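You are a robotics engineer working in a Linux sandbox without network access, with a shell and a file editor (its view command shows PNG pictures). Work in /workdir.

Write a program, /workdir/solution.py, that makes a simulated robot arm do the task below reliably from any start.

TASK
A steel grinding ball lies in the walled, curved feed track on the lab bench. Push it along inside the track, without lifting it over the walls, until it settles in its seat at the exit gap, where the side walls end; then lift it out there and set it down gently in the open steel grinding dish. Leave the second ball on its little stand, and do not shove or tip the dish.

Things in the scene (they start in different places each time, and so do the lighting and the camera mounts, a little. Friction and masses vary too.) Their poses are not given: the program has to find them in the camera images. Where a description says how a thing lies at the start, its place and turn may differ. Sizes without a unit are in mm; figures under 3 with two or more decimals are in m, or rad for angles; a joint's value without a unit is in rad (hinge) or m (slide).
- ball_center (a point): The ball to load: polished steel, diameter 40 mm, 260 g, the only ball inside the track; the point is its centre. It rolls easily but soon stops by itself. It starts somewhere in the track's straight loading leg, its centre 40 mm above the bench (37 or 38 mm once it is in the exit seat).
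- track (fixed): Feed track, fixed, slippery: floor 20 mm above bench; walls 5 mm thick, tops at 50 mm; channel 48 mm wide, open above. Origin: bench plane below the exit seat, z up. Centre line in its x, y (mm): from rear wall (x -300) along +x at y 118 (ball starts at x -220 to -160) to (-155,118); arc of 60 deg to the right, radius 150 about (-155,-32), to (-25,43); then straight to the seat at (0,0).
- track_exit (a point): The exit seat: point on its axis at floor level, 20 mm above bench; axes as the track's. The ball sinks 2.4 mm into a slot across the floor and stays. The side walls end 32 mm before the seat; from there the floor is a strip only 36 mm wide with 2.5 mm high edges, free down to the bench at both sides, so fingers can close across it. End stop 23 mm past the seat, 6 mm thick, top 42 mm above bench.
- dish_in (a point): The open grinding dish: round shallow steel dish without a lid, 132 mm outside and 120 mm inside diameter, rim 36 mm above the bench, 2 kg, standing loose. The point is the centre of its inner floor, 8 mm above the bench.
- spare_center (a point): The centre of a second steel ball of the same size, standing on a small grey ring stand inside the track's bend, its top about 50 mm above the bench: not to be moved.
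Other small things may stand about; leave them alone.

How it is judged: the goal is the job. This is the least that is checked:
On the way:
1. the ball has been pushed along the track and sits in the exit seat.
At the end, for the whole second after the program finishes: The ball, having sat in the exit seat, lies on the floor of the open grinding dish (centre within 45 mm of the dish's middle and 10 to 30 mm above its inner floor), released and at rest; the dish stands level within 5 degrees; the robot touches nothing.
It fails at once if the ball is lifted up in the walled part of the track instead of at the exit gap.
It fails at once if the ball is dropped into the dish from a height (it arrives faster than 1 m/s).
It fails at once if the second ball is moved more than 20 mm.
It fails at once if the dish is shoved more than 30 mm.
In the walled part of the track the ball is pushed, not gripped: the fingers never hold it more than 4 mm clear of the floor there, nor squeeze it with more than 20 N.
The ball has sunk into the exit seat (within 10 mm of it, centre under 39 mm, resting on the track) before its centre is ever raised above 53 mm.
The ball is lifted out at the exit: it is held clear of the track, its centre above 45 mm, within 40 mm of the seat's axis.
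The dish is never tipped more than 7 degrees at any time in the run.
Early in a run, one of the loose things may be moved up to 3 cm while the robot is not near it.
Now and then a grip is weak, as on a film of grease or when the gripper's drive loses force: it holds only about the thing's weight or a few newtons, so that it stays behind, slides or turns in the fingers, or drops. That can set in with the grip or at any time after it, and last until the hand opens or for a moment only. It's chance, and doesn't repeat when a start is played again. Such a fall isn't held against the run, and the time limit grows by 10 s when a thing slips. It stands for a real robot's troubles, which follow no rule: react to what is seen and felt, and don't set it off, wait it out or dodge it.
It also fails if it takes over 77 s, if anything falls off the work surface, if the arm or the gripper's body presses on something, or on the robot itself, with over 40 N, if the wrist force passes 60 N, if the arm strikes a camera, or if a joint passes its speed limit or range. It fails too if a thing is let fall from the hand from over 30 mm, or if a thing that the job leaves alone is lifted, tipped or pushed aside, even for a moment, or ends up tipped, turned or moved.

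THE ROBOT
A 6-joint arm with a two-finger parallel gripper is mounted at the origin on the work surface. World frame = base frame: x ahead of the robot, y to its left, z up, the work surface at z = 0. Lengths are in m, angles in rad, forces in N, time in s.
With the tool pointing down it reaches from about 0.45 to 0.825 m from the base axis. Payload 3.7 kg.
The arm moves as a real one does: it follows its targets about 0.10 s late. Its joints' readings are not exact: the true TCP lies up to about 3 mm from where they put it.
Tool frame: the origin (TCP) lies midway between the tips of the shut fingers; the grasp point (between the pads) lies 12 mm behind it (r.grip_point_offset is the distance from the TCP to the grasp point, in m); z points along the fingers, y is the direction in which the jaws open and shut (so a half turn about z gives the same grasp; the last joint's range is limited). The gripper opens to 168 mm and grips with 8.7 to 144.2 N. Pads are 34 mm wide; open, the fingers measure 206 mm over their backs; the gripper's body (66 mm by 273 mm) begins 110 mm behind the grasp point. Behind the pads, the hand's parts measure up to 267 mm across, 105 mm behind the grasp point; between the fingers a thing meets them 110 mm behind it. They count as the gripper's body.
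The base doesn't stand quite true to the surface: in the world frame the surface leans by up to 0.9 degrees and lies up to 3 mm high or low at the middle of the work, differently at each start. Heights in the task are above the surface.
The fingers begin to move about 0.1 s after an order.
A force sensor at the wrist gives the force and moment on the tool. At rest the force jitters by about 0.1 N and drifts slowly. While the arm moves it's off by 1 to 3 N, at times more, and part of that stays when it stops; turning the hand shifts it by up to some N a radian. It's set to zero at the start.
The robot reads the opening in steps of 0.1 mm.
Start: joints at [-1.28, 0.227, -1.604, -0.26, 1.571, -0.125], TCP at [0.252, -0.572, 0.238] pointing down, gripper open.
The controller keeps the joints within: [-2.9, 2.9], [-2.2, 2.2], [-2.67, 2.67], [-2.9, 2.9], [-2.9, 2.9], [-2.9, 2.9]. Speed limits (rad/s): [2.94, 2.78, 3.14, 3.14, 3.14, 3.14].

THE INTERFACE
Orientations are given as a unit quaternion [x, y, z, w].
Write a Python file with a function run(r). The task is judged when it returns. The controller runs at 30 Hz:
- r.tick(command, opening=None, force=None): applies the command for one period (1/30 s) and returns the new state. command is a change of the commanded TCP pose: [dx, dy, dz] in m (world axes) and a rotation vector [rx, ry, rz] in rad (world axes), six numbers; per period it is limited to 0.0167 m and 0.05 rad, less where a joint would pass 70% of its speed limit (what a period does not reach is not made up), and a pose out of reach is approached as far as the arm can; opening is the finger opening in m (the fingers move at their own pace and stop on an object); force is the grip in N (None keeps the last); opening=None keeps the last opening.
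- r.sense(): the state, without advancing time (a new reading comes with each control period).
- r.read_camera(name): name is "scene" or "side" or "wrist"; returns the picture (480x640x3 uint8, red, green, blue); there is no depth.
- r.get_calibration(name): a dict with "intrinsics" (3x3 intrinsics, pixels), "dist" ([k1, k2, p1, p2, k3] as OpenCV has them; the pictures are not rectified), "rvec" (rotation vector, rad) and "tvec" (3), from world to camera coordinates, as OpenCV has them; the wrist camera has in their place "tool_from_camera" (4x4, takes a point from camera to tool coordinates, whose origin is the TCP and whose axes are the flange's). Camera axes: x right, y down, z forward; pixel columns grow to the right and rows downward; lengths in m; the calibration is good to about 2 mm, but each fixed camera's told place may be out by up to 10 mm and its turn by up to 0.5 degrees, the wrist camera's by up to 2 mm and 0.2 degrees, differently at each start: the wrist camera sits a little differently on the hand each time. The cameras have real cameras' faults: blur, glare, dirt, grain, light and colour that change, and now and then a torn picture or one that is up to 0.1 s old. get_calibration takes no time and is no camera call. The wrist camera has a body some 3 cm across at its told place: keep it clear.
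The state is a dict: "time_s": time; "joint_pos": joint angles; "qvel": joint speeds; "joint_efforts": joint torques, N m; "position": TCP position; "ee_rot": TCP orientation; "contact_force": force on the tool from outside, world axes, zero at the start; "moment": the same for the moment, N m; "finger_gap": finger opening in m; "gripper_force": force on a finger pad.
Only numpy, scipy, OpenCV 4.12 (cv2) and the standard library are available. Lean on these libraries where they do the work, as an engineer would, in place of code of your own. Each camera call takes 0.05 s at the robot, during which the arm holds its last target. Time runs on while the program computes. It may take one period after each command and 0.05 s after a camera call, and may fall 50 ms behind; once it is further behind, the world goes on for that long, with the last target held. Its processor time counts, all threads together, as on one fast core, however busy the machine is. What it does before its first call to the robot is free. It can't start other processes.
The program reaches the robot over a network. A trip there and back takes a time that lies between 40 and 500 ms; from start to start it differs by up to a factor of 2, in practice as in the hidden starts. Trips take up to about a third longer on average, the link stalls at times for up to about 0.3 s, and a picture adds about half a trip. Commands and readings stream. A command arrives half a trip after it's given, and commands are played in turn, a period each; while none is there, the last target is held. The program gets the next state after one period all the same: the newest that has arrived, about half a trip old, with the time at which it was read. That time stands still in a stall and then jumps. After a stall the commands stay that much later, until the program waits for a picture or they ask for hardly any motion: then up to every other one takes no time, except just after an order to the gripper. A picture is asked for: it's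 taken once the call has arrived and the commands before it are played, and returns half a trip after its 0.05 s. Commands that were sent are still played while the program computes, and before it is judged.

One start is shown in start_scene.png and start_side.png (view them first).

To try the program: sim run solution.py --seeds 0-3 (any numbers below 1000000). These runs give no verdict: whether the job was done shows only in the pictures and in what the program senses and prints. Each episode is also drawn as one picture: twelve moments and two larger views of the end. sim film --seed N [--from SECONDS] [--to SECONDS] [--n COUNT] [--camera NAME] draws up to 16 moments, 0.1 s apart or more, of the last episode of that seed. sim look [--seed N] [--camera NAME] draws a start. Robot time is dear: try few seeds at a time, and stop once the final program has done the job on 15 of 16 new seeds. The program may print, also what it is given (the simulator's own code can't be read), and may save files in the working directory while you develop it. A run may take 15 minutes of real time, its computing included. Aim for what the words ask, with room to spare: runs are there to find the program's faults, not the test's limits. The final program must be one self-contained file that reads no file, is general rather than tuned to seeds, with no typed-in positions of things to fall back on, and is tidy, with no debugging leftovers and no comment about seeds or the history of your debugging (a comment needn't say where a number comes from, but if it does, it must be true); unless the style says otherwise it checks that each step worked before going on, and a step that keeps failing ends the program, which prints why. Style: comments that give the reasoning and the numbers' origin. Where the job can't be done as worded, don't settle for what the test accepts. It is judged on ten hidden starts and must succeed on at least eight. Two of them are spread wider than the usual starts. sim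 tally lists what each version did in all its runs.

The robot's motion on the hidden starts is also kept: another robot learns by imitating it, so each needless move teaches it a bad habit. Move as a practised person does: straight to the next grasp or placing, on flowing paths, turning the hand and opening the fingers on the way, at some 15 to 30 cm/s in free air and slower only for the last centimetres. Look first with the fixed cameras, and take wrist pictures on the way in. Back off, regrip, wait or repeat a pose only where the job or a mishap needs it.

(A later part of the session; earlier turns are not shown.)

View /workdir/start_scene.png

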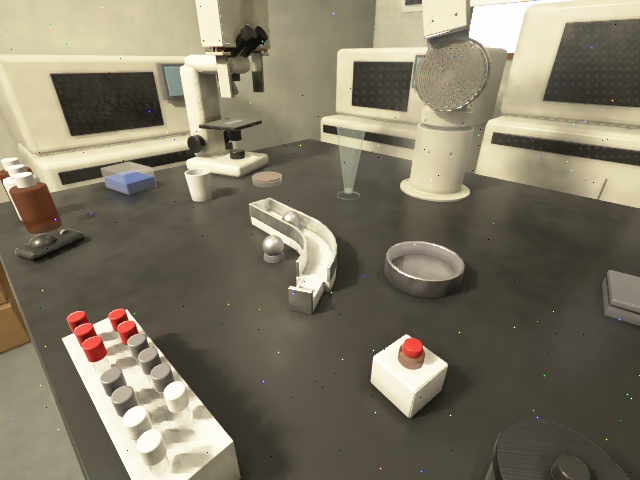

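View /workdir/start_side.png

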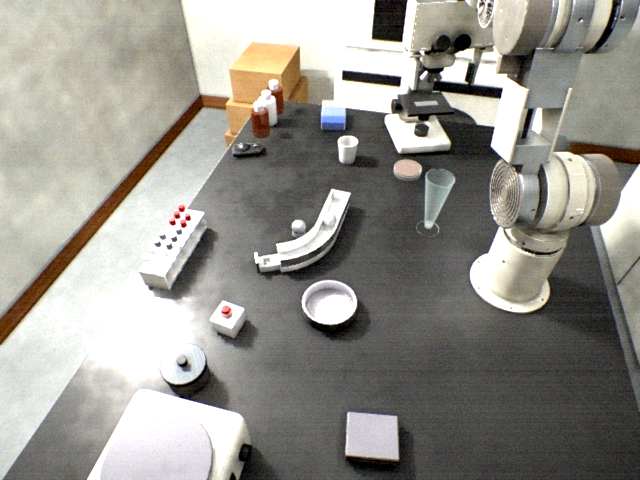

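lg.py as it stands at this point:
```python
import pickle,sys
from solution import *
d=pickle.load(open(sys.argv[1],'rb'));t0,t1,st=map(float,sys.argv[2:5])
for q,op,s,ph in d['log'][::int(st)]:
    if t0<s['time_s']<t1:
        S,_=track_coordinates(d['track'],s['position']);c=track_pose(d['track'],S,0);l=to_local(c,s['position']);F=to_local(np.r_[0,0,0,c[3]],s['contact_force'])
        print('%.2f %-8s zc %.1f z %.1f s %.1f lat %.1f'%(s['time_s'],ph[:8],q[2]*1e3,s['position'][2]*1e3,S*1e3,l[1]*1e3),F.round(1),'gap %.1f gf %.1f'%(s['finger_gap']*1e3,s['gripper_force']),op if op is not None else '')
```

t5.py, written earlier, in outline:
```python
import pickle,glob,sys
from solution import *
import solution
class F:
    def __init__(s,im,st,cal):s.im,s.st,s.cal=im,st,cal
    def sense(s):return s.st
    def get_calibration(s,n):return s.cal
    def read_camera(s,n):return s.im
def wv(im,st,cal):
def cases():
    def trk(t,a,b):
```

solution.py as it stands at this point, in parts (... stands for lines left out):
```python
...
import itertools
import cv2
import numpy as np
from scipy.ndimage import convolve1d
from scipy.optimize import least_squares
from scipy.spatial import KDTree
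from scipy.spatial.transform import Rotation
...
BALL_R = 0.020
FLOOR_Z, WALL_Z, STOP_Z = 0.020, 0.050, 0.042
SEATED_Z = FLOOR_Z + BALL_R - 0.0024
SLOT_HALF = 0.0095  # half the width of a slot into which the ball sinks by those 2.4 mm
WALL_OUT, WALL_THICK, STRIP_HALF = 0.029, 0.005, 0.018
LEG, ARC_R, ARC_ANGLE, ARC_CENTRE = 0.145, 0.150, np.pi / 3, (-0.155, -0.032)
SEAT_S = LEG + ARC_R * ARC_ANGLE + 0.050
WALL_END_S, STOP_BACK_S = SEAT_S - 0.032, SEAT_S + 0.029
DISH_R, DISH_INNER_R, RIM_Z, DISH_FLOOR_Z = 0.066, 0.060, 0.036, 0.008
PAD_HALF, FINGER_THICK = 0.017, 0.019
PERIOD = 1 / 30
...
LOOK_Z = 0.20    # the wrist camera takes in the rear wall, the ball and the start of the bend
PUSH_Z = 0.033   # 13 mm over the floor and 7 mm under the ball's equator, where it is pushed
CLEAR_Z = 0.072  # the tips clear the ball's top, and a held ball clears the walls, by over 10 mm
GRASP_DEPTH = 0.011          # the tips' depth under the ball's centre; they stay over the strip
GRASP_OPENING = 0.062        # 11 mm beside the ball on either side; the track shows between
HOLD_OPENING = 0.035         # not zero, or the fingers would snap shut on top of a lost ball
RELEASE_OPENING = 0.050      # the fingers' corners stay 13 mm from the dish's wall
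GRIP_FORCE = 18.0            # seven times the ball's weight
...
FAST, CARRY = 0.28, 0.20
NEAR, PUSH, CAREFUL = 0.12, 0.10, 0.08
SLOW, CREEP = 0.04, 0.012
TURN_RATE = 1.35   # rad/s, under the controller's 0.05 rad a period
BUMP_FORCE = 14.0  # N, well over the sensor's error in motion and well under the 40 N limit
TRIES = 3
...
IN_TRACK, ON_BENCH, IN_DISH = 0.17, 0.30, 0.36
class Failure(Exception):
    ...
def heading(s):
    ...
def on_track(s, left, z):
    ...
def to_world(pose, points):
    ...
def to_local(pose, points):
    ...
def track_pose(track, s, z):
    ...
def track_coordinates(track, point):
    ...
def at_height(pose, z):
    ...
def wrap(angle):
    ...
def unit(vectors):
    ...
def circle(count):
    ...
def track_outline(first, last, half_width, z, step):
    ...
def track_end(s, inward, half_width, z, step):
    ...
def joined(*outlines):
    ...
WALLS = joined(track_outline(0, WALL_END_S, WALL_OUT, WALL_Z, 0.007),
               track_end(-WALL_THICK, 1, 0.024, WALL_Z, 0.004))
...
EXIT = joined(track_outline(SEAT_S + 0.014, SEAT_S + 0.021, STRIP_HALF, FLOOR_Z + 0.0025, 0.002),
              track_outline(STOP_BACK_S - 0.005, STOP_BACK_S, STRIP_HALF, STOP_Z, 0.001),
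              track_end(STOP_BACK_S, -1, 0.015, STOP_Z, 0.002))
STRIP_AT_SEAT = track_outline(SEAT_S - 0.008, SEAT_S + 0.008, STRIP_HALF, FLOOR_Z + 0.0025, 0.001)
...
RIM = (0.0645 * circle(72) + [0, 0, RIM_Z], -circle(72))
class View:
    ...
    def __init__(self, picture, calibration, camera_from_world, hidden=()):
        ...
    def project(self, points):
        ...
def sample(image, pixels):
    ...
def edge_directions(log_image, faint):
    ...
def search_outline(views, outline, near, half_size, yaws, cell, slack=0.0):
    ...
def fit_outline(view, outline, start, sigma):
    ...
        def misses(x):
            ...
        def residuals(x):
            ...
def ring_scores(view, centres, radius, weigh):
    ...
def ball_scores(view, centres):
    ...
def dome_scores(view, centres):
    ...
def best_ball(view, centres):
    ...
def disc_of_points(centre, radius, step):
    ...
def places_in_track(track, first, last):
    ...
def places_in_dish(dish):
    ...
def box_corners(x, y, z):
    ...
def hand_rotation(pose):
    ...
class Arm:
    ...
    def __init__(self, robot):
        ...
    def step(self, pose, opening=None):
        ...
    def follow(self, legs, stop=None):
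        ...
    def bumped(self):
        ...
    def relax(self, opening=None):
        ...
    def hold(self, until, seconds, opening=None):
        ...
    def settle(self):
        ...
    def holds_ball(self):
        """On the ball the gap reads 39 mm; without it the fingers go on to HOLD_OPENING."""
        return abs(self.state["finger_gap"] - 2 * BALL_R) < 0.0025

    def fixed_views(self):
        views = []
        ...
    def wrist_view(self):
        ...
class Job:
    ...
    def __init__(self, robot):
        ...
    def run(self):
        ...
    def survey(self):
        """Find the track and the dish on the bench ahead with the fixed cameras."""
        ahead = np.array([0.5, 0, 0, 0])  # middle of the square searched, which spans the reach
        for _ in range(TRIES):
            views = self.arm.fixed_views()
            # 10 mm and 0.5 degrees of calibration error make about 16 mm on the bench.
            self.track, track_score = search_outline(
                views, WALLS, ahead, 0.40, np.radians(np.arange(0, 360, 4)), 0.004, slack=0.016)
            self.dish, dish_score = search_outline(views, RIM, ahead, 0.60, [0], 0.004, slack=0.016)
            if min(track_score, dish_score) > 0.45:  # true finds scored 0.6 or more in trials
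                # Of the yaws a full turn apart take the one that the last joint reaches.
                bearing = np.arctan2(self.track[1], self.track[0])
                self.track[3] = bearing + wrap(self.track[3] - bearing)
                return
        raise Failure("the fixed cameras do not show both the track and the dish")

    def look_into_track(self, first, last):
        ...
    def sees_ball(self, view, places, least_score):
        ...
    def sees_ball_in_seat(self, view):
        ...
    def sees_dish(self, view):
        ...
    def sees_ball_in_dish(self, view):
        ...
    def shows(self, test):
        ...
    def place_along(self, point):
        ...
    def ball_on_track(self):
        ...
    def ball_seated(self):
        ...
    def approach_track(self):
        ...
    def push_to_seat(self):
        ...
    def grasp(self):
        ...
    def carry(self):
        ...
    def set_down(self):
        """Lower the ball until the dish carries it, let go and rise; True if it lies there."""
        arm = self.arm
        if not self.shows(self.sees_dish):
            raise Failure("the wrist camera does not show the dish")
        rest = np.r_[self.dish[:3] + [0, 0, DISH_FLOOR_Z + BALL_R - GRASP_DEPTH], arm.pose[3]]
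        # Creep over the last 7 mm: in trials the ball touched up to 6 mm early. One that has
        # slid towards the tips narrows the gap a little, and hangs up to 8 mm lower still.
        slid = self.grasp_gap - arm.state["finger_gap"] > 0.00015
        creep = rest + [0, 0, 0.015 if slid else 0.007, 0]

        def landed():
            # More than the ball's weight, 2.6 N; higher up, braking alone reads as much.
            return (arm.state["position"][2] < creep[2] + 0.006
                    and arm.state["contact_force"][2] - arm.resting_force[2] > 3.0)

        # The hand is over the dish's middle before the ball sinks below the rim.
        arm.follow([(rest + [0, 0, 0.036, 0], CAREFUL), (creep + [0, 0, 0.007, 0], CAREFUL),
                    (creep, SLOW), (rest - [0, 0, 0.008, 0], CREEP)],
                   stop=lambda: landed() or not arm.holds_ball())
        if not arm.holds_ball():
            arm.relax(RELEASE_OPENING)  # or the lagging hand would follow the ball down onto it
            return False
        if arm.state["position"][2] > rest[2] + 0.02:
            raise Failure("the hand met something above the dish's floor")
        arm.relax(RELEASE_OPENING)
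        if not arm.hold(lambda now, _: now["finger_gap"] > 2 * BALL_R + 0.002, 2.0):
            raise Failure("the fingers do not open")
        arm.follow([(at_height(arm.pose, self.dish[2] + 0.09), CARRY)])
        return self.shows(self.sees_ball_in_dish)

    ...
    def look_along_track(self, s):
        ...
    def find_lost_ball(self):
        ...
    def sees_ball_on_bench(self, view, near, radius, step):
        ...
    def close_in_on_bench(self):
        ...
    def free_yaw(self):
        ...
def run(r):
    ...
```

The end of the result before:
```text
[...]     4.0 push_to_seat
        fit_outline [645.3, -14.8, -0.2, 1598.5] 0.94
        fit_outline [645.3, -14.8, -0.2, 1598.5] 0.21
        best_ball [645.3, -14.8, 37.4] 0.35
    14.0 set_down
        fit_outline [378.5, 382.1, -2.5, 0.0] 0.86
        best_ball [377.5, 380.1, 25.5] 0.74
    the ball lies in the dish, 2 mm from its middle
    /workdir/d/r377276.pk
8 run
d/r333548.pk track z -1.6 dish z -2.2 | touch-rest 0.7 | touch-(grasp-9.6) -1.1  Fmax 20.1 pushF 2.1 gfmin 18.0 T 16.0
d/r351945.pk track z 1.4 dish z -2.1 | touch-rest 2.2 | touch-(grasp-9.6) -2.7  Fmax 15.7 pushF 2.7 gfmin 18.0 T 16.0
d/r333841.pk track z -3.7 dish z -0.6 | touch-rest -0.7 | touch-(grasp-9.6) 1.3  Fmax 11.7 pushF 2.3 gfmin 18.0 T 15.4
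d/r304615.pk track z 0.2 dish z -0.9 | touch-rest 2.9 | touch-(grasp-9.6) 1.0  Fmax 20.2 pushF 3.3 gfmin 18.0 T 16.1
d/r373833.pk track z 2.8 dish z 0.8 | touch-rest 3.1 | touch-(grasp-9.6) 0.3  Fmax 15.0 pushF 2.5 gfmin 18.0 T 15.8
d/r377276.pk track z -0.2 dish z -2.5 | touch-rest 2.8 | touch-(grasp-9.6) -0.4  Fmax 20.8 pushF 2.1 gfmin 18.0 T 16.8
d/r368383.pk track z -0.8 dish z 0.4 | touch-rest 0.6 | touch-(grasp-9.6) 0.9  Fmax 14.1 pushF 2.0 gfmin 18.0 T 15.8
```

```bash
cd /workdir; python3 lg.py d/r304615.pk 14.1 15.7 1 | cut -c1-100; python3 lg.py d/r362146.pk 11.5 12.6 2; ls pics | tail -8; python3 - <<'E'
import pickle,glob,cv2,numpy as np
o=[]
for f in sorted(glob.glob('d/r*.pk')):
    d=pickle.load(open(f,'rb'));o.append(np.vstack([d['shots'][0][1][100:420,150:550,::-1],d['shots'][-1][1][80:400,120:520,::-1]]))
cv2.imwrite('m.png',np.vstack([np.hstack(o[:4]),np.hstack(o[4:8])]))
E
```

View /workdir/m.png

```text
14.21 set_down zc 22.6 z 27.0 s 284.0 lat 370.3 [ 0.3  0.1 -3.7] gap 39.1 gf 18.0 
14.24 set_down zc 22.1 z 25.9 s 284.0 lat 370.3 [-0.2  0.1 -3.8] gap 39.1 gf 18.0 
14.28 set_down zc 21.6 z 25.4 s 284.0 lat 370.3 [-0.5 -0.  -3.9] gap 39.1 gf 18.0 
14.31 set_down zc 21.2 z 25.4 s 284.0 lat 370.3 [-0.3  0.2 -2.7] gap 39.1 gf 18.0 
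14.34 set_down zc 20.8 z 25.5 s 284.0 lat 370.4 [-0.2  0.4 -2.2] gap 39.1 gf 18.0 
14.38 set_down zc 20.4 z 25.5 s 284.5 lat 370.5 [ 0.4  0.5 -1.7] gap 39.1 gf 18.0 
14.41 set_down zc 20.0 z 25.1 s 284.5 lat 370.5 [ 0.6  0.4 -1.9] gap 39.1 gf 18.0 
14.44 set_down zc 19.6 z 24.5 s 284.5 lat 370.6 [ 0.4 -0.1 -2. ] gap 39.1 gf 18.0 
14.47 set_down zc 19.2 z 23.7 s 284.5 lat 370.5 [ 0.2 -0.3 -2.2] gap 39.1 gf 18.0 
14.51 set_down zc 18.8 z 22.9 s 284.5 lat 370.5 [-0.  -0.3 -2.4] gap 39.1 gf 18.0 
14.54 set_down zc 18.4 z 22.2 s 284.0 lat 370.5 [ 0.1 -0.  -2.5] gap 39.1 gf 18.0 
14.57 set_down zc 18.0 z 21.6 s 284.0 lat 370.4 [ 0.3  0.1 -2.7] gap 39.1 gf 18.0 
14.61 set_down zc 17.6 z 21.1 s 284.0 lat 370.4 [-0.   0.4 -2.6] gap 39.1 gf 18.0 
14.64 set_down zc 17.2 z 20.6 s 284.0 lat 370.4 [ 0.2  0.2 -2.6] gap 39.1 gf 18.0 
14.68 set_down zc 16.8 z 20.2 s 284.0 lat 370.4 [ 0.1  0.3 -2.4] gap 39.1 gf 18.0 
14.71 set_down zc 16.4 z 19.9 s 284.0 lat 370.4 [ 0.2  0.5 -2.2] gap 39.1 gf 18.0 
14.74 set_down zc 16.0 z 19.5 s 284.0 lat 370.4 [-0.2  0.2 -0.6] gap 39.1 gf 18.0 
14.78 set_down zc 15.6 z 19.3 s 284.5 lat 370.5 [-0.8 -0.7  5.4] gap 39.1 gf 18.0 
14.81 set_down zc 19.3 z 19.3 s 284.5 lat 370.5 [-1.2 -0.3  8.6] gap 39.1 gf 18.0 0.05
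14.84 set_down zc 19.3 z 19.2 s 284.5 lat 370.6 [-2.1 -0.6 11.8] gap 39.1 gf 18.0 
14.88 set_down zc 19.3 z 19.1 s 284.5 lat 370.6 [-2.7 -0.6 14.3] gap 39.1 gf 18.0 
14.91 set_down zc 19.3 z 19.1 s 284.5 lat 370.6 [-3.1 -0.8 17.2] gap 39.1 gf 18.0 
14.94 set_down zc 19.3 z 19.0 s 284.5 lat 370.7 [-3.5 -1.2 20.2] gap 39.1 gf 18.0 
14.97 set_down zc 19.3 z 19.0 s 284.5 lat 370.7 [-3.4 -0.7 20. ] gap 39.1 gf 18.0 
15.01 set_down zc 19.3 z 19.1 s 284.5 lat 370.7 [-2.1  1.5 12.9] gap 39.1 gf 18.0 
15.04 set_down zc 19.3 z 19.2 s 284.5 lat 370.6 [0.2 0.8 1.1] gap 40.3 gf 0.0 
15.07 set_down zc 19.3 z 19.3 s 284.5 lat 370.5 [-0.6  0.6  0.4] gap 43.4 gf 0.0 
15.11 set_down zc 19.3 z 19.5 s 284.5 lat 370.5 [-0.2  0.4 -0.1] gap 46.7 gf 0.0 
15.14 set_down zc 19.4 z 19.6 s 284.5 lat 370.5 [0.1 0.3 0.2] gap 48.4 gf 0.0 
15.18 set_down zc 19.8 z 19.6 s 284.0 lat 370.5 [0.  0.4 0.2] gap 49.2 gf 0.0 
15.21 set_down zc 20.7 z 19.6 s 284.0 lat 370.5 [-0.   0.2 -0.1] gap 49.6 gf 0.0 
15.24 set_down zc 22.4 z 19.5 s 284.0 lat 370.4 [ 0.   0.3 -0.2] gap 49.7 gf 0.0 
15.28 set_down zc 25.2 z 19.4 s 284.0 lat 370.4 [ 0.   0.4 -0. ] gap 49.9 gf 0.0 
15.31 set_down zc 29.1 z 19.4 s 284.0 lat 370.4 [0.2 0.4 0. ] gap 50.0 gf 0.0 
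15.34 set_down zc 34.0 z 19.4 s 284.0 lat 370.3 [ 0.3  0.4 -0. ] gap 50.0 gf 0.0 
15.38 set_down zc 39.8 z 19.3 s 284.0 lat 370.2 [ 0.4  0.3 -0.3] gap 50.0 gf 0.0 
15.41 set_down zc 46.1 z 19.5 s 284.0 lat 370.1 [ 0.6  0.8 -0.5] gap 50.0 gf 0.0 
15.44 set_down zc 52.7 z 20.0 s 284.0 lat 370.0 [ 0.5  0.6 -1.5] gap 50.0 gf 0.0 
15.47 set_down zc 59.3 z 21.1 s 283.5 lat 369.8 [ 0.3  0.9 -2.2] gap 50.0 gf 0.0 
15.51 set_down zc 65.7 z 23.2 s 283.5 lat 369.7 [ 0.3  0.2 -2.6] gap 50.0 gf 0.0 
15.54 set_down zc 71.8 z 26.5 s 283.5 lat 369.6 [ 0.6 -0.5 -2.6] gap 50.0 gf 0.0 
15.57 set_down zc 77.1 z 31.1 s 283.5 lat 369.6 [ 0.5 -0.3 -2.2] gap 50.0 gf 0.0 
15.61 set_down zc 81.4 z 36.8 s 283.5 lat 369.6 [ 1.4  0.3 -2.3] gap 50.0 gf 0.0 
15.64 set_down zc 84.7 z 43.4 s 283.5 lat 369.7 [ 0.6  0.8 -1.1] gap 50.0 gf 0.0 
15.68 set_down zc 86.9 z 50.6 s 284.0 lat 369.8 [ 0.   0.3 -0.6] gap 50.0 gf 0.0 
11.52 carry    zc 73.3 z 74.6 s 337.0 lat 26.0 [ 0.2  0.4 -3.2] gap 39.1 gf 18.0 
11.58 carry    zc 73.3 z 73.7 s 330.0 lat 38.6 [-0.6  0.2 -3.2] gap 39.1 gf 18.0 
11.65 carry    zc 73.3 z 73.5 s 323.5 lat 51.0 [-0.5  0.6 -1.6] gap 39.1 gf 18.0 
11.72 carry    zc 73.3 z 73.6 s 317.5 lat 63.1 [-0.2  0.2 -2.4] gap 39.1 gf 18.0 
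11.78 carry    zc 73.3 z 73.7 s 311.5 lat 74.9 [ 0.5  1.1 -1.7] gap 39.1 gf 18.0 
11.85 carry    zc 73.3 z 73.9 s 305.5 lat 86.5 [-0.6  0.9 -2.9] gap 39.1 gf 18.0 
11.92 carry    zc 73.3 z 73.9 s 300.5 lat 98.2 [ 0.4  0.8 -3.7] gap 39.1 gf 18.0 
11.98 carry    zc 73.3 z 73.9 s 297.0 lat 110.0 [-0.2  0.4 -3.2] gap 39.1 gf 18.0 
12.05 carry    zc 73.3 z 73.9 s 294.0 lat 121.9 [-1.7  1.  -2.5] gap 39.1 gf 18.0 
12.12 carry    zc 73.3 z 73.9 s 291.0 lat 133.8 [-1.1  0.6 -3.4] gap 39.1 gf 18.0 
12.18 carry    zc 73.3 z 74.0 s 288.5 lat 144.7 [-1.4  1.8 -3. ] gap 39.1 gf 18.0 
12.25 carry    zc 73.3 z 74.2 s 287.0 lat 152.8 [ 0.   3.6 -4.7] gap 37.6 gf 13.9 
12.32 find_los zc 73.3 z 74.2 s 286.0 lat 157.1 [-0.6  2.1 -2.8] gap 36.2 gf 16.9 0.05
12.38 find_los zc 73.6 z 74.1 s 286.0 lat 158.0 [-0.   0.4 -2.5] gap 36.2 gf 16.8 
12.45 find_los zc 75.0 z 74.1 s 286.0 lat 157.6 [-0.4  0.2 -0.3] gap 37.4 gf 0.1 
12.52 find_los zc 77.9 z 74.3 s 286.0 lat 157.0 [0.3 0.1 0.1] gap 44.7 gf 0.0 
12.58 find_los zc 80.9 z 74.7 s 286.0 lat 156.7 [-0.2  0.3 -0.7] gap 48.7 gf 0.0 
look_3.png
look_4.png
look_5.png
look_6.png
look_7.png
part_0_1.png
part_1_1.png
part_2_3.png
```

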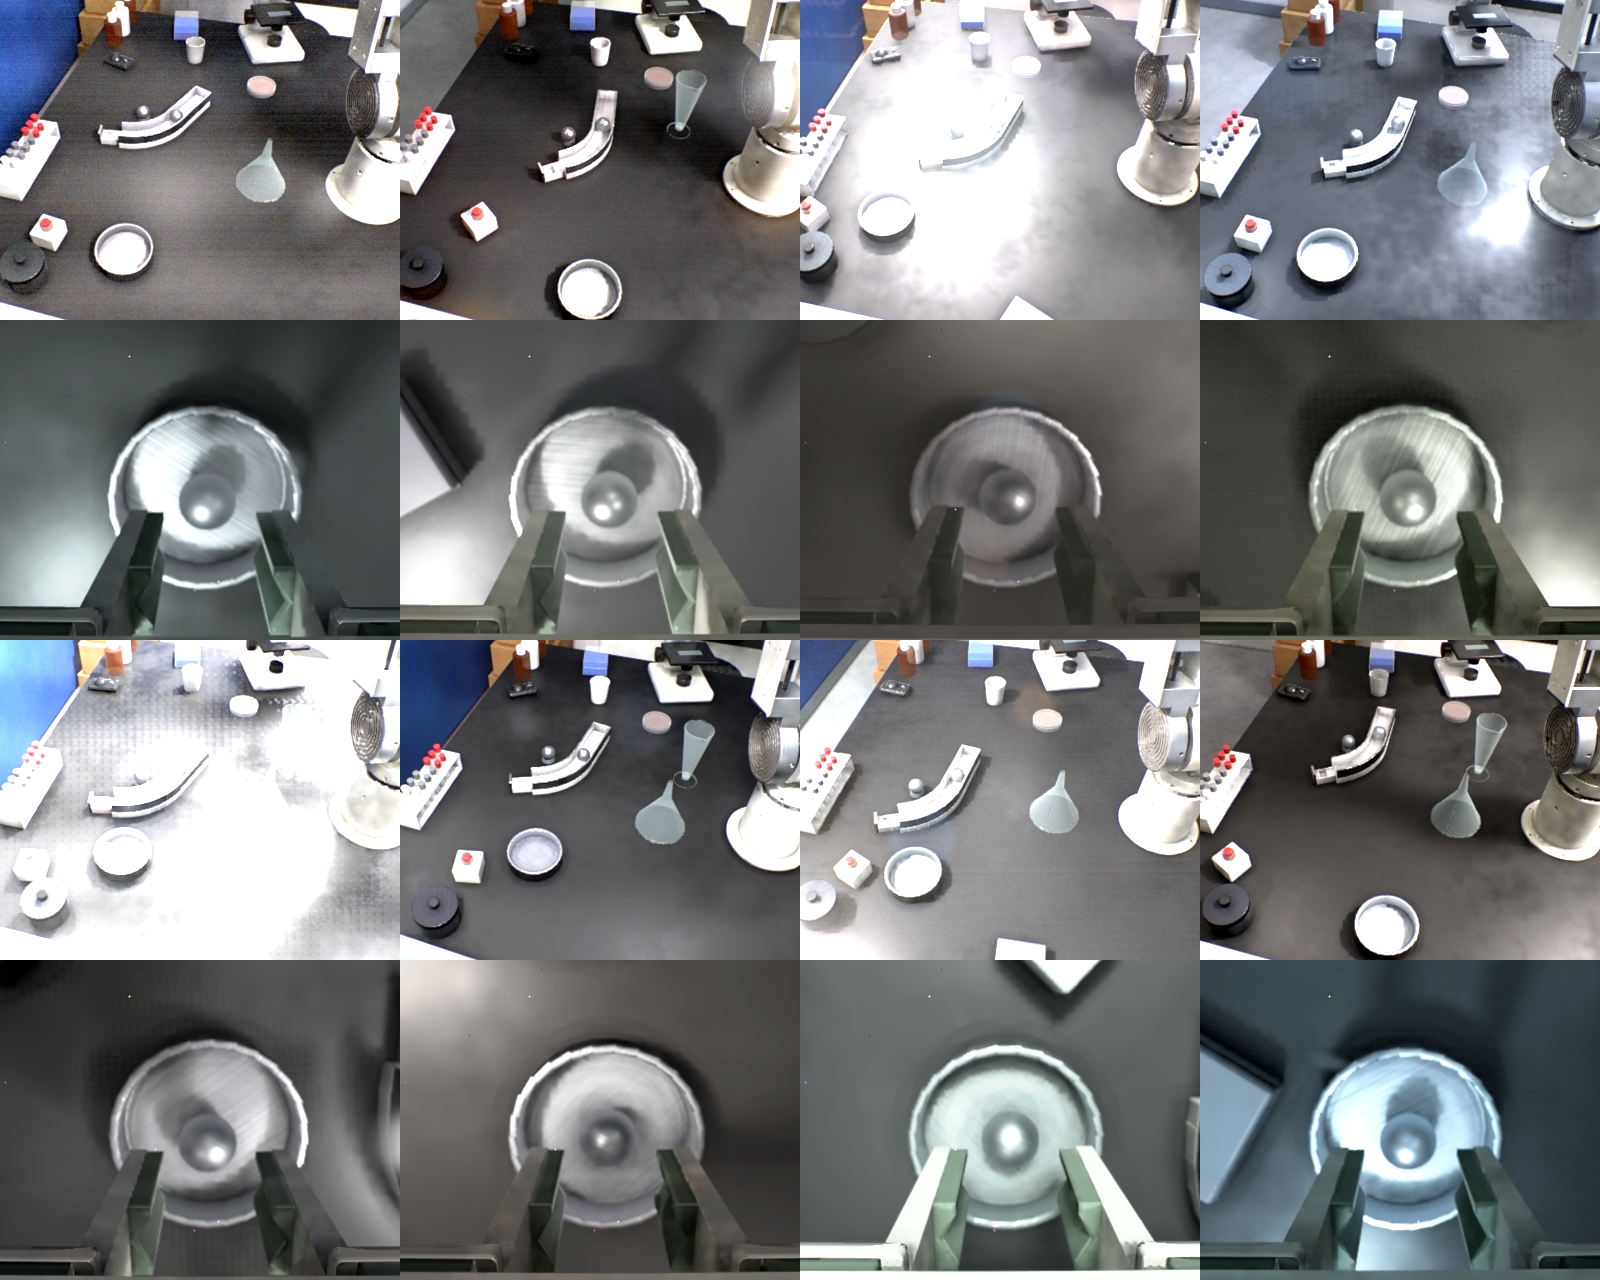

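```bash
cd /workdir; python3 - <<'E'
s=open('solution.py').read()
def rep(a,b):
    global s
    assert s.count(a)==1,a
    s=s.replace(a,b)
rep('''        """On the ball the gap reads 39 mm; without it the fingers go on to HOLD_OPENING."""
        return abs(self.state["finger_gap"] - 2 * BALL_R) < 0.0025''','''        """On the ball the gap reads 39 mm; without it the fingers go on to HOLD_OPENING.
        In between, a force on the pads means that the ball still hangs by their very tips."""
        gap = self.state["finger_gap"]
        by_the_tips = HOLD_OPENING + 0.0002 < gap < 2 * BALL_R and self.state["gripper_force"] > 1.0
        return abs(gap - 2 * BALL_R) < 0.0025 or by_the_tips''')
a=s.index("        # Creep over the last 7 mm");b=s.index("        def landed")
s=s[:a]+'''        # A ball that has slid towards the tips hangs lower. The gap begins to narrow after some
        # 8 mm of sliding, and from there on it follows the sphere's shape.
        narrowed = self.grasp_gap - arm.state["finger_gap"]
        sag = 0.008 + np.sqrt(BALL_R * narrowed) if narrowed > 0.00015 else 0.0
        creep = rest + [0, 0, sag + 0.007, 0]  # in trials the ball touched up to 6 mm early

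'''+s[b:]
rep("[(rest + [0, 0, 0.036, 0], CAREFUL)","[(rest + [0, 0, sag + 0.036, 0], CAREFUL)")
rep("rest[2] + 0.02:","rest[2] + 0.025:")
open('solution.py','w').write(s)
E
cat > t13.py <<'E'
from t5 import *
for f in sorted(glob.glob('d/r*.pk')):
    d=pickle.load(open(f,'rb'))
    class G:
        def sense(s):return d['shots'][0][2]
        def get_calibration(s,n):return d['cal'][n]
        def read_camera(s,n):return [x[1] for x in d['shots'] if x[0]==n][0]
    V=Arm(G()).fixed_views();a=np.array([.5,0,0,0]);o=[]
    for vs in (V,V[:1],V[1:]):
        p,s=search_outline(vs,WALLS,a,.4,np.radians(np.arange(0,360,4)),.004,.016);q,u=search_outline(vs,RIM,a,.6,[0],.004,.016)
        o.append('T %.2f e%3.0f D %.2f e%3.0f |'%(s,1e3*np.linalg.norm(track_pose(p,.1,0)[:2]-track_pose(d['track'],.1,0)[:2]),u,1e3*np.linalg.norm(q[:2]-d['dish'][:2])))
    print(f,*o)
E
python3 t13.py; cat solution.py tail.py > dev.py; sim run dev.py --seeds 104 | grep -v -E "search_out|fit_out"
```

```text
d/r304615.pk T 0.81 e  8 D 0.75 e  5 | T 0.85 e  5 D 0.86 e  3 | T 0.78 e 20 D 0.63 e  7 |
d/r333548.pk T 0.83 e  7 D 0.85 e  1 | T 0.86 e 12 D 0.89 e 12 | T 0.80 e  6 D 0.81 e 11 |
d/r333841.pk T 0.53 e  4 D 0.60 e  9 | T 0.40 e532 D 0.41 e 12 | T 0.72 e 11 D 0.79 e  6 |
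d/r351945.pk T 0.77 e  6 D 0.85 e  6 | T 0.84 e 12 D 0.84 e  7 | T 0.70 e  6 D 0.87 e 13 |
d/r362146.pk T 0.54 e  9 D 0.66 e  6 | T 0.41 e666 D 0.53 e 10 | T 0.68 e  2 D 0.79 e  2 |
d/r368383.pk T 0.83 e 13 D 0.84 e  7 | T 0.85 e  8 D 0.85 e  5 | T 0.80 e 18 D 0.83 e 12 |
d/r373833.pk T 0.80 e 24 D 0.66 e 14 | T 0.82 e 14 D 0.79 e  9 | T 0.77 e 33 D 0.53 e 20 |
d/r377276.pk T 0.79 e  1 D 0.84 e  6 | T 0.82 e  5 D 0.89 e  6 | T 0.76 e  7 D 0.79 e 15 |
seed 104: ran (16.69 s, 0.41 s of it while the program computed)
  peaks (forces smoothed over 0.04 s; joint_speed as a share of its limit): {'wrist_N': 14.13, 'joint_speed': 0.34}
  printed:
    0.0 approach_track
        best_ball [506.1, -18.1, 41.6] 0.46
        best_ball [606.7, 17.9, 31.6] 0.48
    3.8 push_to_seat
        best_ball [678.3, 125.8, 39.0] 0.30
    8.7 grasp
    10.7 carry
    12.3 set_down
        best_ball [578.0, 266.2, 29.2] 0.71
    the ball lies in the dish, 1 mm from its middle
    /workdir/d/r362146.pk
seed 104 drawn, picture: /workdir/pics/film_61_104.png
1 run
```

```bash
cd /workdir; sed -i 's/> 0.45:  # true finds scored 0.6 or more in trials/> 0.35:  # 0.5 or more in trials, even under glare/' solution.py; sim run solution.py --seeds 200-207 | grep -v printed; sim run solution.py --seeds 208-215 | grep -v printed
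```

```text
seed 200: ran (17.07 s, 0.38 s of it while the program computed)
  peaks (forces smoothed over 0.04 s; joint_speed as a share of its limit): {'wrist_N': 14.39, 'joint_speed': 0.35}
    the ball lies in the dish, 0 mm from its middle
seed 201: ran (18.86 s, 0.34 s of it while the program computed)
  peaks (forces smoothed over 0.04 s; joint_speed as a share of its limit): {'wrist_N': 18.36, 'joint_speed': 0.35}
    the ball lies in the dish, 0 mm from its middle
seed 202: ran (17.91 s, 0.36 s of it while the program computed)
  peaks (forces smoothed over 0.04 s; joint_speed as a share of its limit): {'wrist_N': 14.53, 'joint_speed': 0.33}
    the ball lies in the dish, 2 mm from its middle
seed 203: ran (19.61 s, 0.37 s of it while the program computed)
  peaks (forces smoothed over 0.04 s; joint_speed as a share of its limit): {'wrist_N': 13.65, 'joint_speed': 0.37}
    the ball is not in the fingers at [ 0.569 -0.021  0.048]
    the ball lies in the dish, 1 mm from its middle
seed 204: ran (17.33 s, 0.39 s of it while the program computed)
  peaks (forces smoothed over 0.04 s; joint_speed as a share of its limit): {'wrist_N': 17.22, 'joint_speed': 0.35}
    the ball lies in the dish, 9 mm from its middle
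seed 205: ran (17.37 s, 0.47 s of it while the program computed)
  peaks (forces smoothed over 0.04 s; joint_speed as a share of its limit): {'wrist_N': 15.69, 'joint_speed': 0.33}
    the ball lies in the dish, 0 mm from its middle
seed 206: ran (17.22 s, 0.37 s of it while the program computed)
  peaks (forces smoothed over 0.04 s; joint_speed as a share of its limit): {'wrist_N': 12.02, 'joint_speed': 0.32}
    the ball lies in the dish, 1 mm from its middle
seed 207: ran (17.59 s, 0.34 s of it while the program computed)
  peaks (forces smoothed over 0.04 s; joint_speed as a share of its limit): {'wrist_N': 17.91, 'joint_speed': 0.36}
    the ball lies in the dish, 4 mm from its middle
seed 200 drawn, picture: /workdir/pics/film_69_200.png
seed 201 drawn, picture: /workdir/pics/film_69_201.png
seed 202 drawn, picture: /workdir/pics/film_69_202.png
seed 203 drawn, picture: /workdir/pics/film_69_203.png
seed 204 drawn, picture: /workdir/pics/film_69_204.png
seed 205 drawn, picture: /workdir/pics/film_69_205.png
seed 206 drawn, picture: /workdir/pics/film_69_206.png
seed 207 drawn, picture: /workdir/pics/film_69_207.png
8 run
seed 208: ran (16.62 s, 0.37 s of it while the program computed)
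  peaks (forces smoothed over 0.04 s; joint_speed as a share of its limit): {'wrist_N': 10.0, 'joint_speed': 0.34}
    the ball lies in the dish, 2 mm from its middle
seed 209: ran (17.04 s, 0.39 s of it while the program computed)
  peaks (forces smoothed over 0.04 s; joint_speed as a share of its limit): {'wrist_N': 13.01, 'joint_speed': 0.32}
    the ball lies in the dish, 7 mm from its middle
seed 210: ran (19.25 s, 0.42 s of it while the program computed)
  peaks (forces smoothed over 0.04 s; joint_speed as a share of its limit): {'wrist_N': 17.15, 'joint_speed': 0.33}
    the ball lies in the dish, 2 mm from its middle
seed 211: ran (20.67 s, 0.32 s of it while the program computed)
  peaks (forces smoothed over 0.04 s; joint_speed as a share of its limit): {'wrist_N': 19.82, 'joint_speed': 0.34}
    the ball is not in the fingers at [0.673 0.008 0.042]
    the ball lies in the dish, 1 mm from its middle
seed 212: ran (17.66 s, 0.38 s of it while the program computed)
  peaks (forces smoothed over 0.04 s; joint_speed as a share of its limit): {'wrist_N': 13.81, 'joint_speed': 0.34}
    the ball lies in the dish, 0 mm from its middle
seed 213: ran (17.89 s, 0.45 s of it while the program computed)
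  peaks (forces smoothed over 0.04 s; joint_speed as a share of its limit): {'wrist_N': 13.74, 'joint_speed': 0.32}
    the ball lies in the dish, 1 mm from its middle
seed 214: ran (19.03 s, 0.42 s of it while the program computed)
  peaks (forces smoothed over 0.04 s; joint_speed as a share of its limit): {'wrist_N': 26.78, 'joint_speed': 0.34}
    the ball lies in the dish, 2 mm from its middle
seed 215: ran (17.28 s, 0.46 s of it while the program computed)
  peaks (forces smoothed over 0.04 s; joint_speed as a share of its limit): {'wrist_N': 14.85, 'joint_speed': 0.34}
    the ball lies in the dish, 1 mm from its middle
seed 208 drawn, picture: /workdir/pics/film_77_208.png
seed 209 drawn, picture: /workdir/pics/film_77_209.png
seed 210 drawn, picture: /workdir/pics/film_77_210.png
seed 211 drawn, picture: /workdir/pics/film_77_211.png
seed 212 drawn, picture: /workdir/pics/film_77_212.png
seed 213 drawn, picture: /workdir/pics/film_77_213.png
seed 214 drawn, picture: /workdir/pics/film_77_214.png
seed 215 drawn, picture: /workdir/pics/film_77_215.png
8 run
```

```bash
cd /workdir; python3 - <<'E'
import cv2,glob,numpy as np
I=[cv2.imread(glob.glob(f'pics/film_*_{s}.png')[0])[675:] for s in range(200,216)]
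I=[np.hstack([cv2.resize(i[100:360,170:430],(200,200)),cv2.resize(i[120:420,720:1060],(290,256))[28:228]]) for i in I]
cv2.imwrite('m.png',np.vstack([np.hstack(I[k:k+4]) for k in range(0,16,4)]))
E
sim film --seed 214 --from 8 --to 17 --n 16 --camera wrist; sim film --seed 211 --from 10.5 --to 15 --n 12; sim tally | tail -8; grep -n -i -E "seed|debug|open\(" solution.py
```

View /workdir/m.png

View /workdir/pics/part_3_214.png

View /workdir/pics/part_4_211.png

```text
picture: /workdir/pics/part_3_214.png
picture: /workdir/pics/part_4_211.png
version 11, dev2.py: 1 runs, on seeds 9; peak wrist force 62 N, highest fall 0 mm, largest shift of a thing to be left alone 0 mm
version 12, dev2.py: 1 runs, on seeds 7; peak wrist force 16 N, highest fall 42 mm, largest shift of a thing to be left alone 0 mm
version 13, dev2.py: 1 runs, on seeds 2; peak wrist force 5 N, highest fall 33 mm, largest shift of a thing to be left alone 0 mm
version 14, dev2.py: 1 runs, on seeds 9; peak wrist force 5 N, highest fall 20 mm, largest shift of a thing to be left alone 0 mm
version 15, dev2.py: 1 runs, on seeds 2; peak wrist force 12 N, highest fall 0 mm, largest shift of a thing to be left alone 0 mm
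version 16, dev.py: 8 runs, on seeds 100-107; peak wrist force 19 N, highest fall 23 mm, largest shift of a thing to be left alone 0 mm
version 17, dev.py: 1 runs, on seeds 104; peak wrist force 14 N, highest fall 0 mm, largest shift of a thing to be left alone 0 mm
version 18, solution.py as it stands: 16 runs, on seeds 200-215; peak wrist force 27 N, highest fall 0 mm, largest shift of a thing to be left alone 0 mm
```

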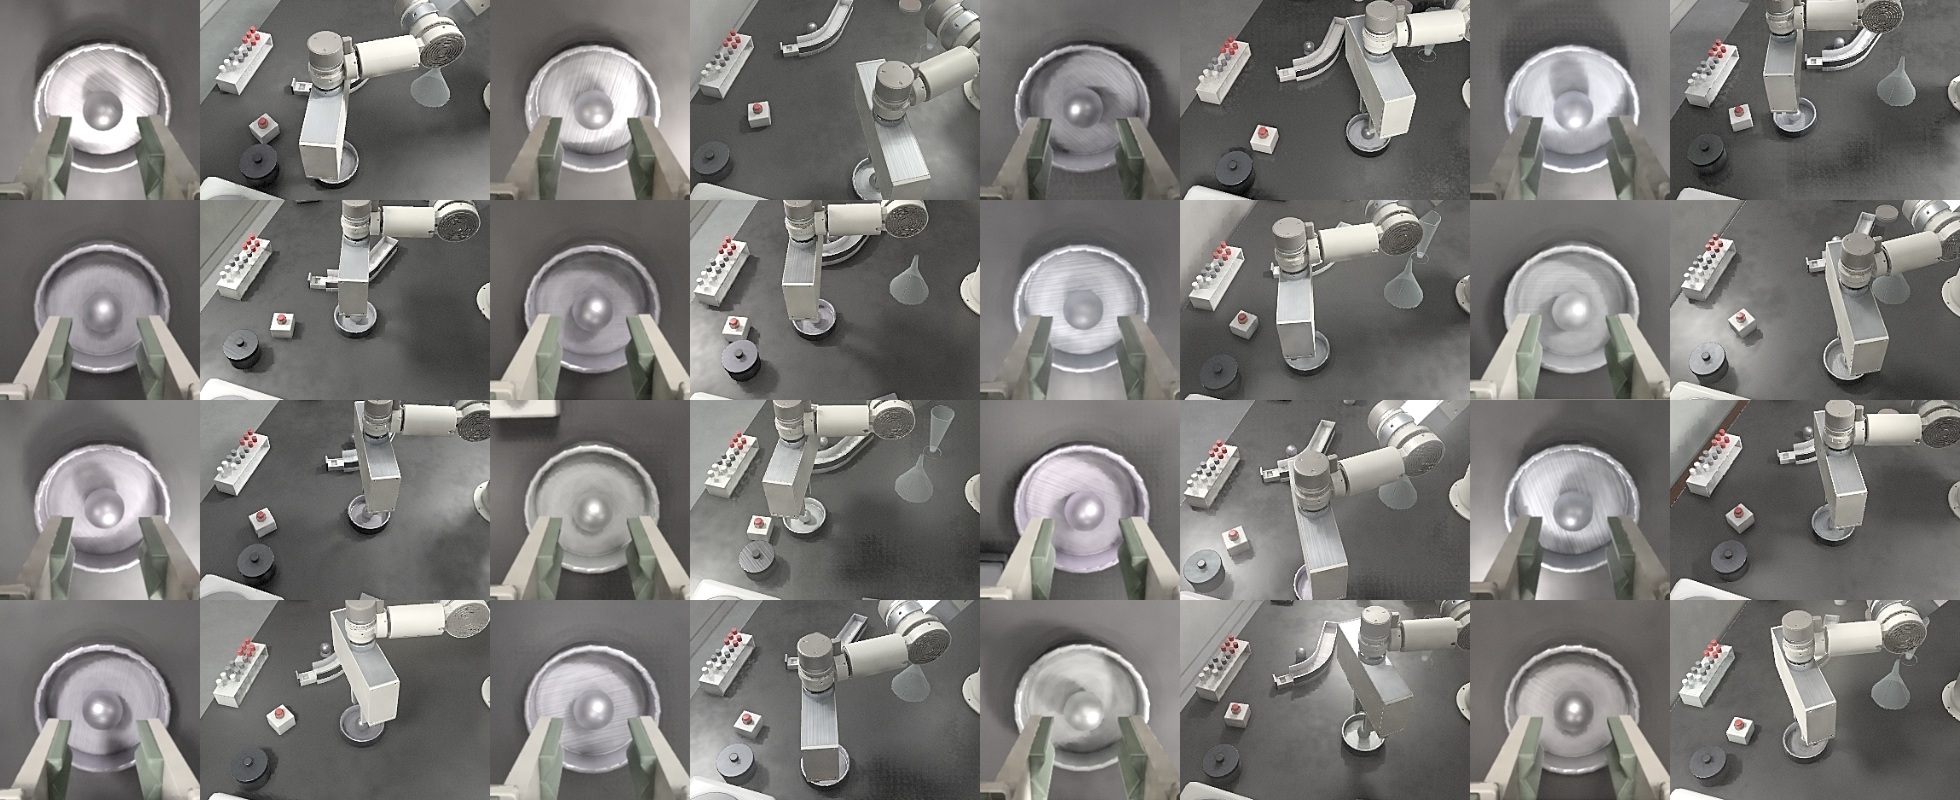

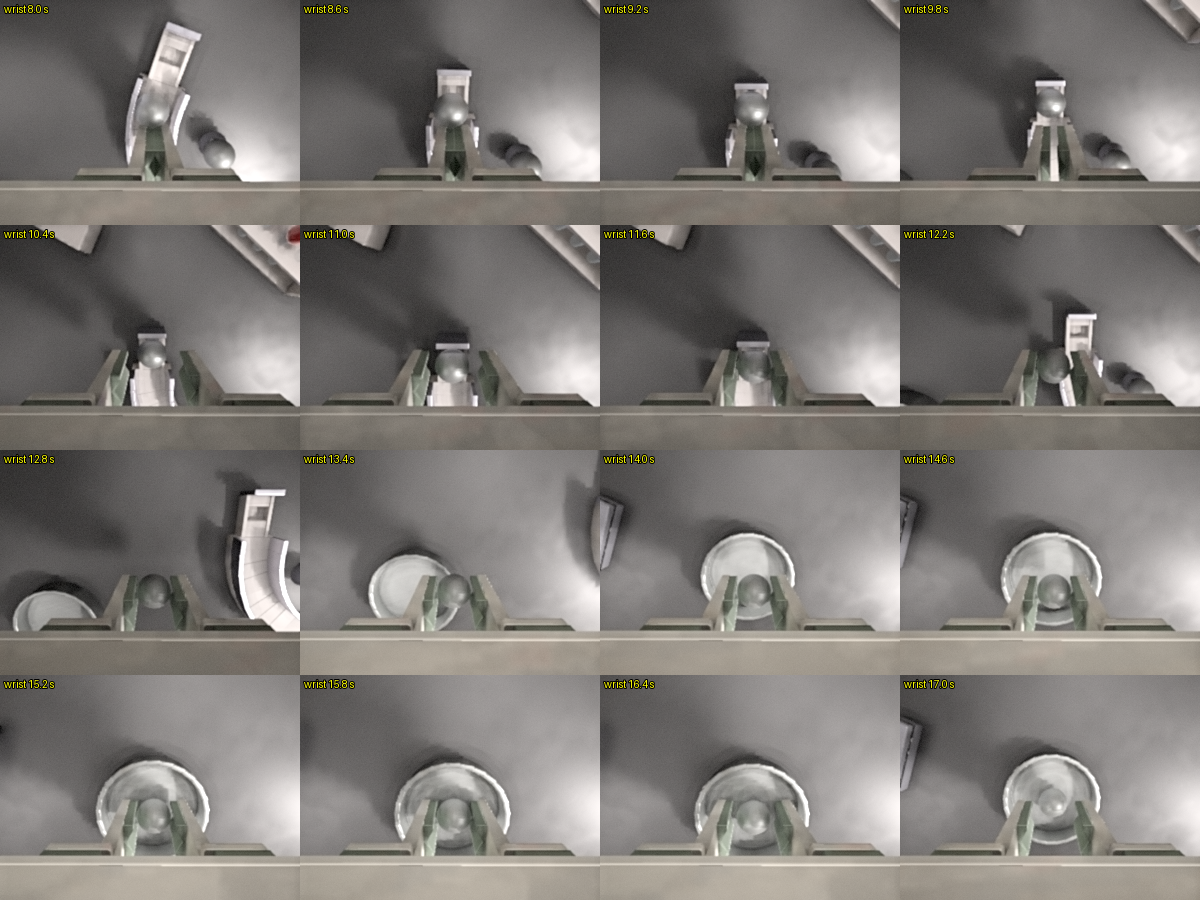

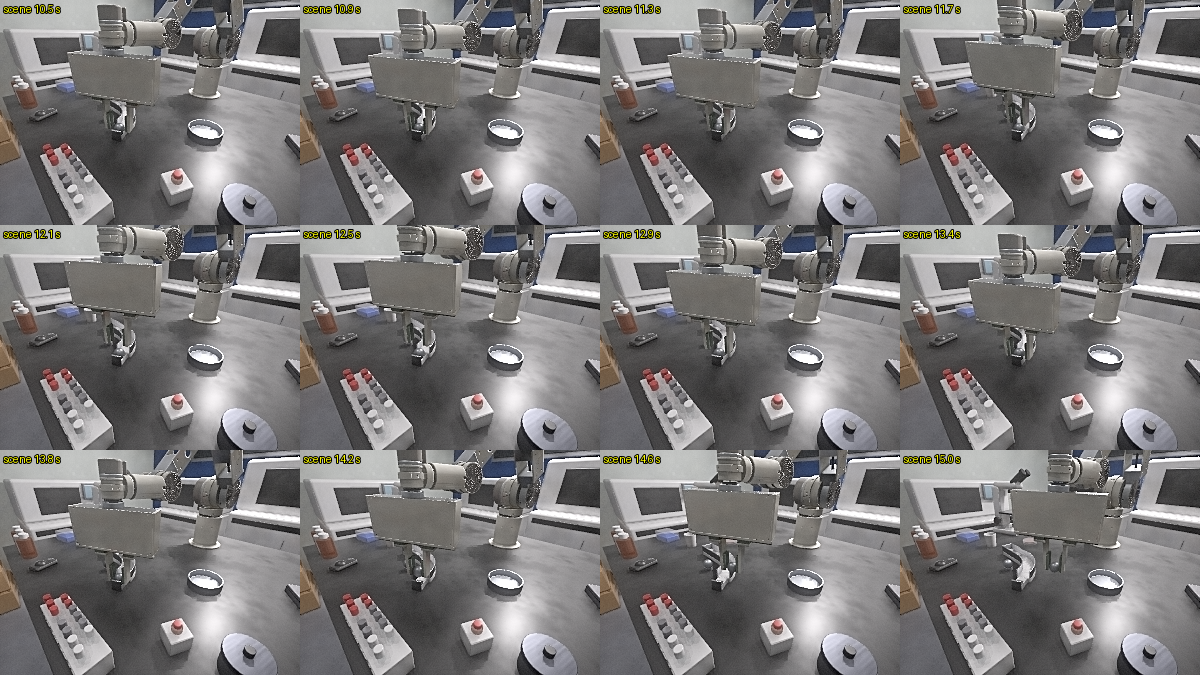

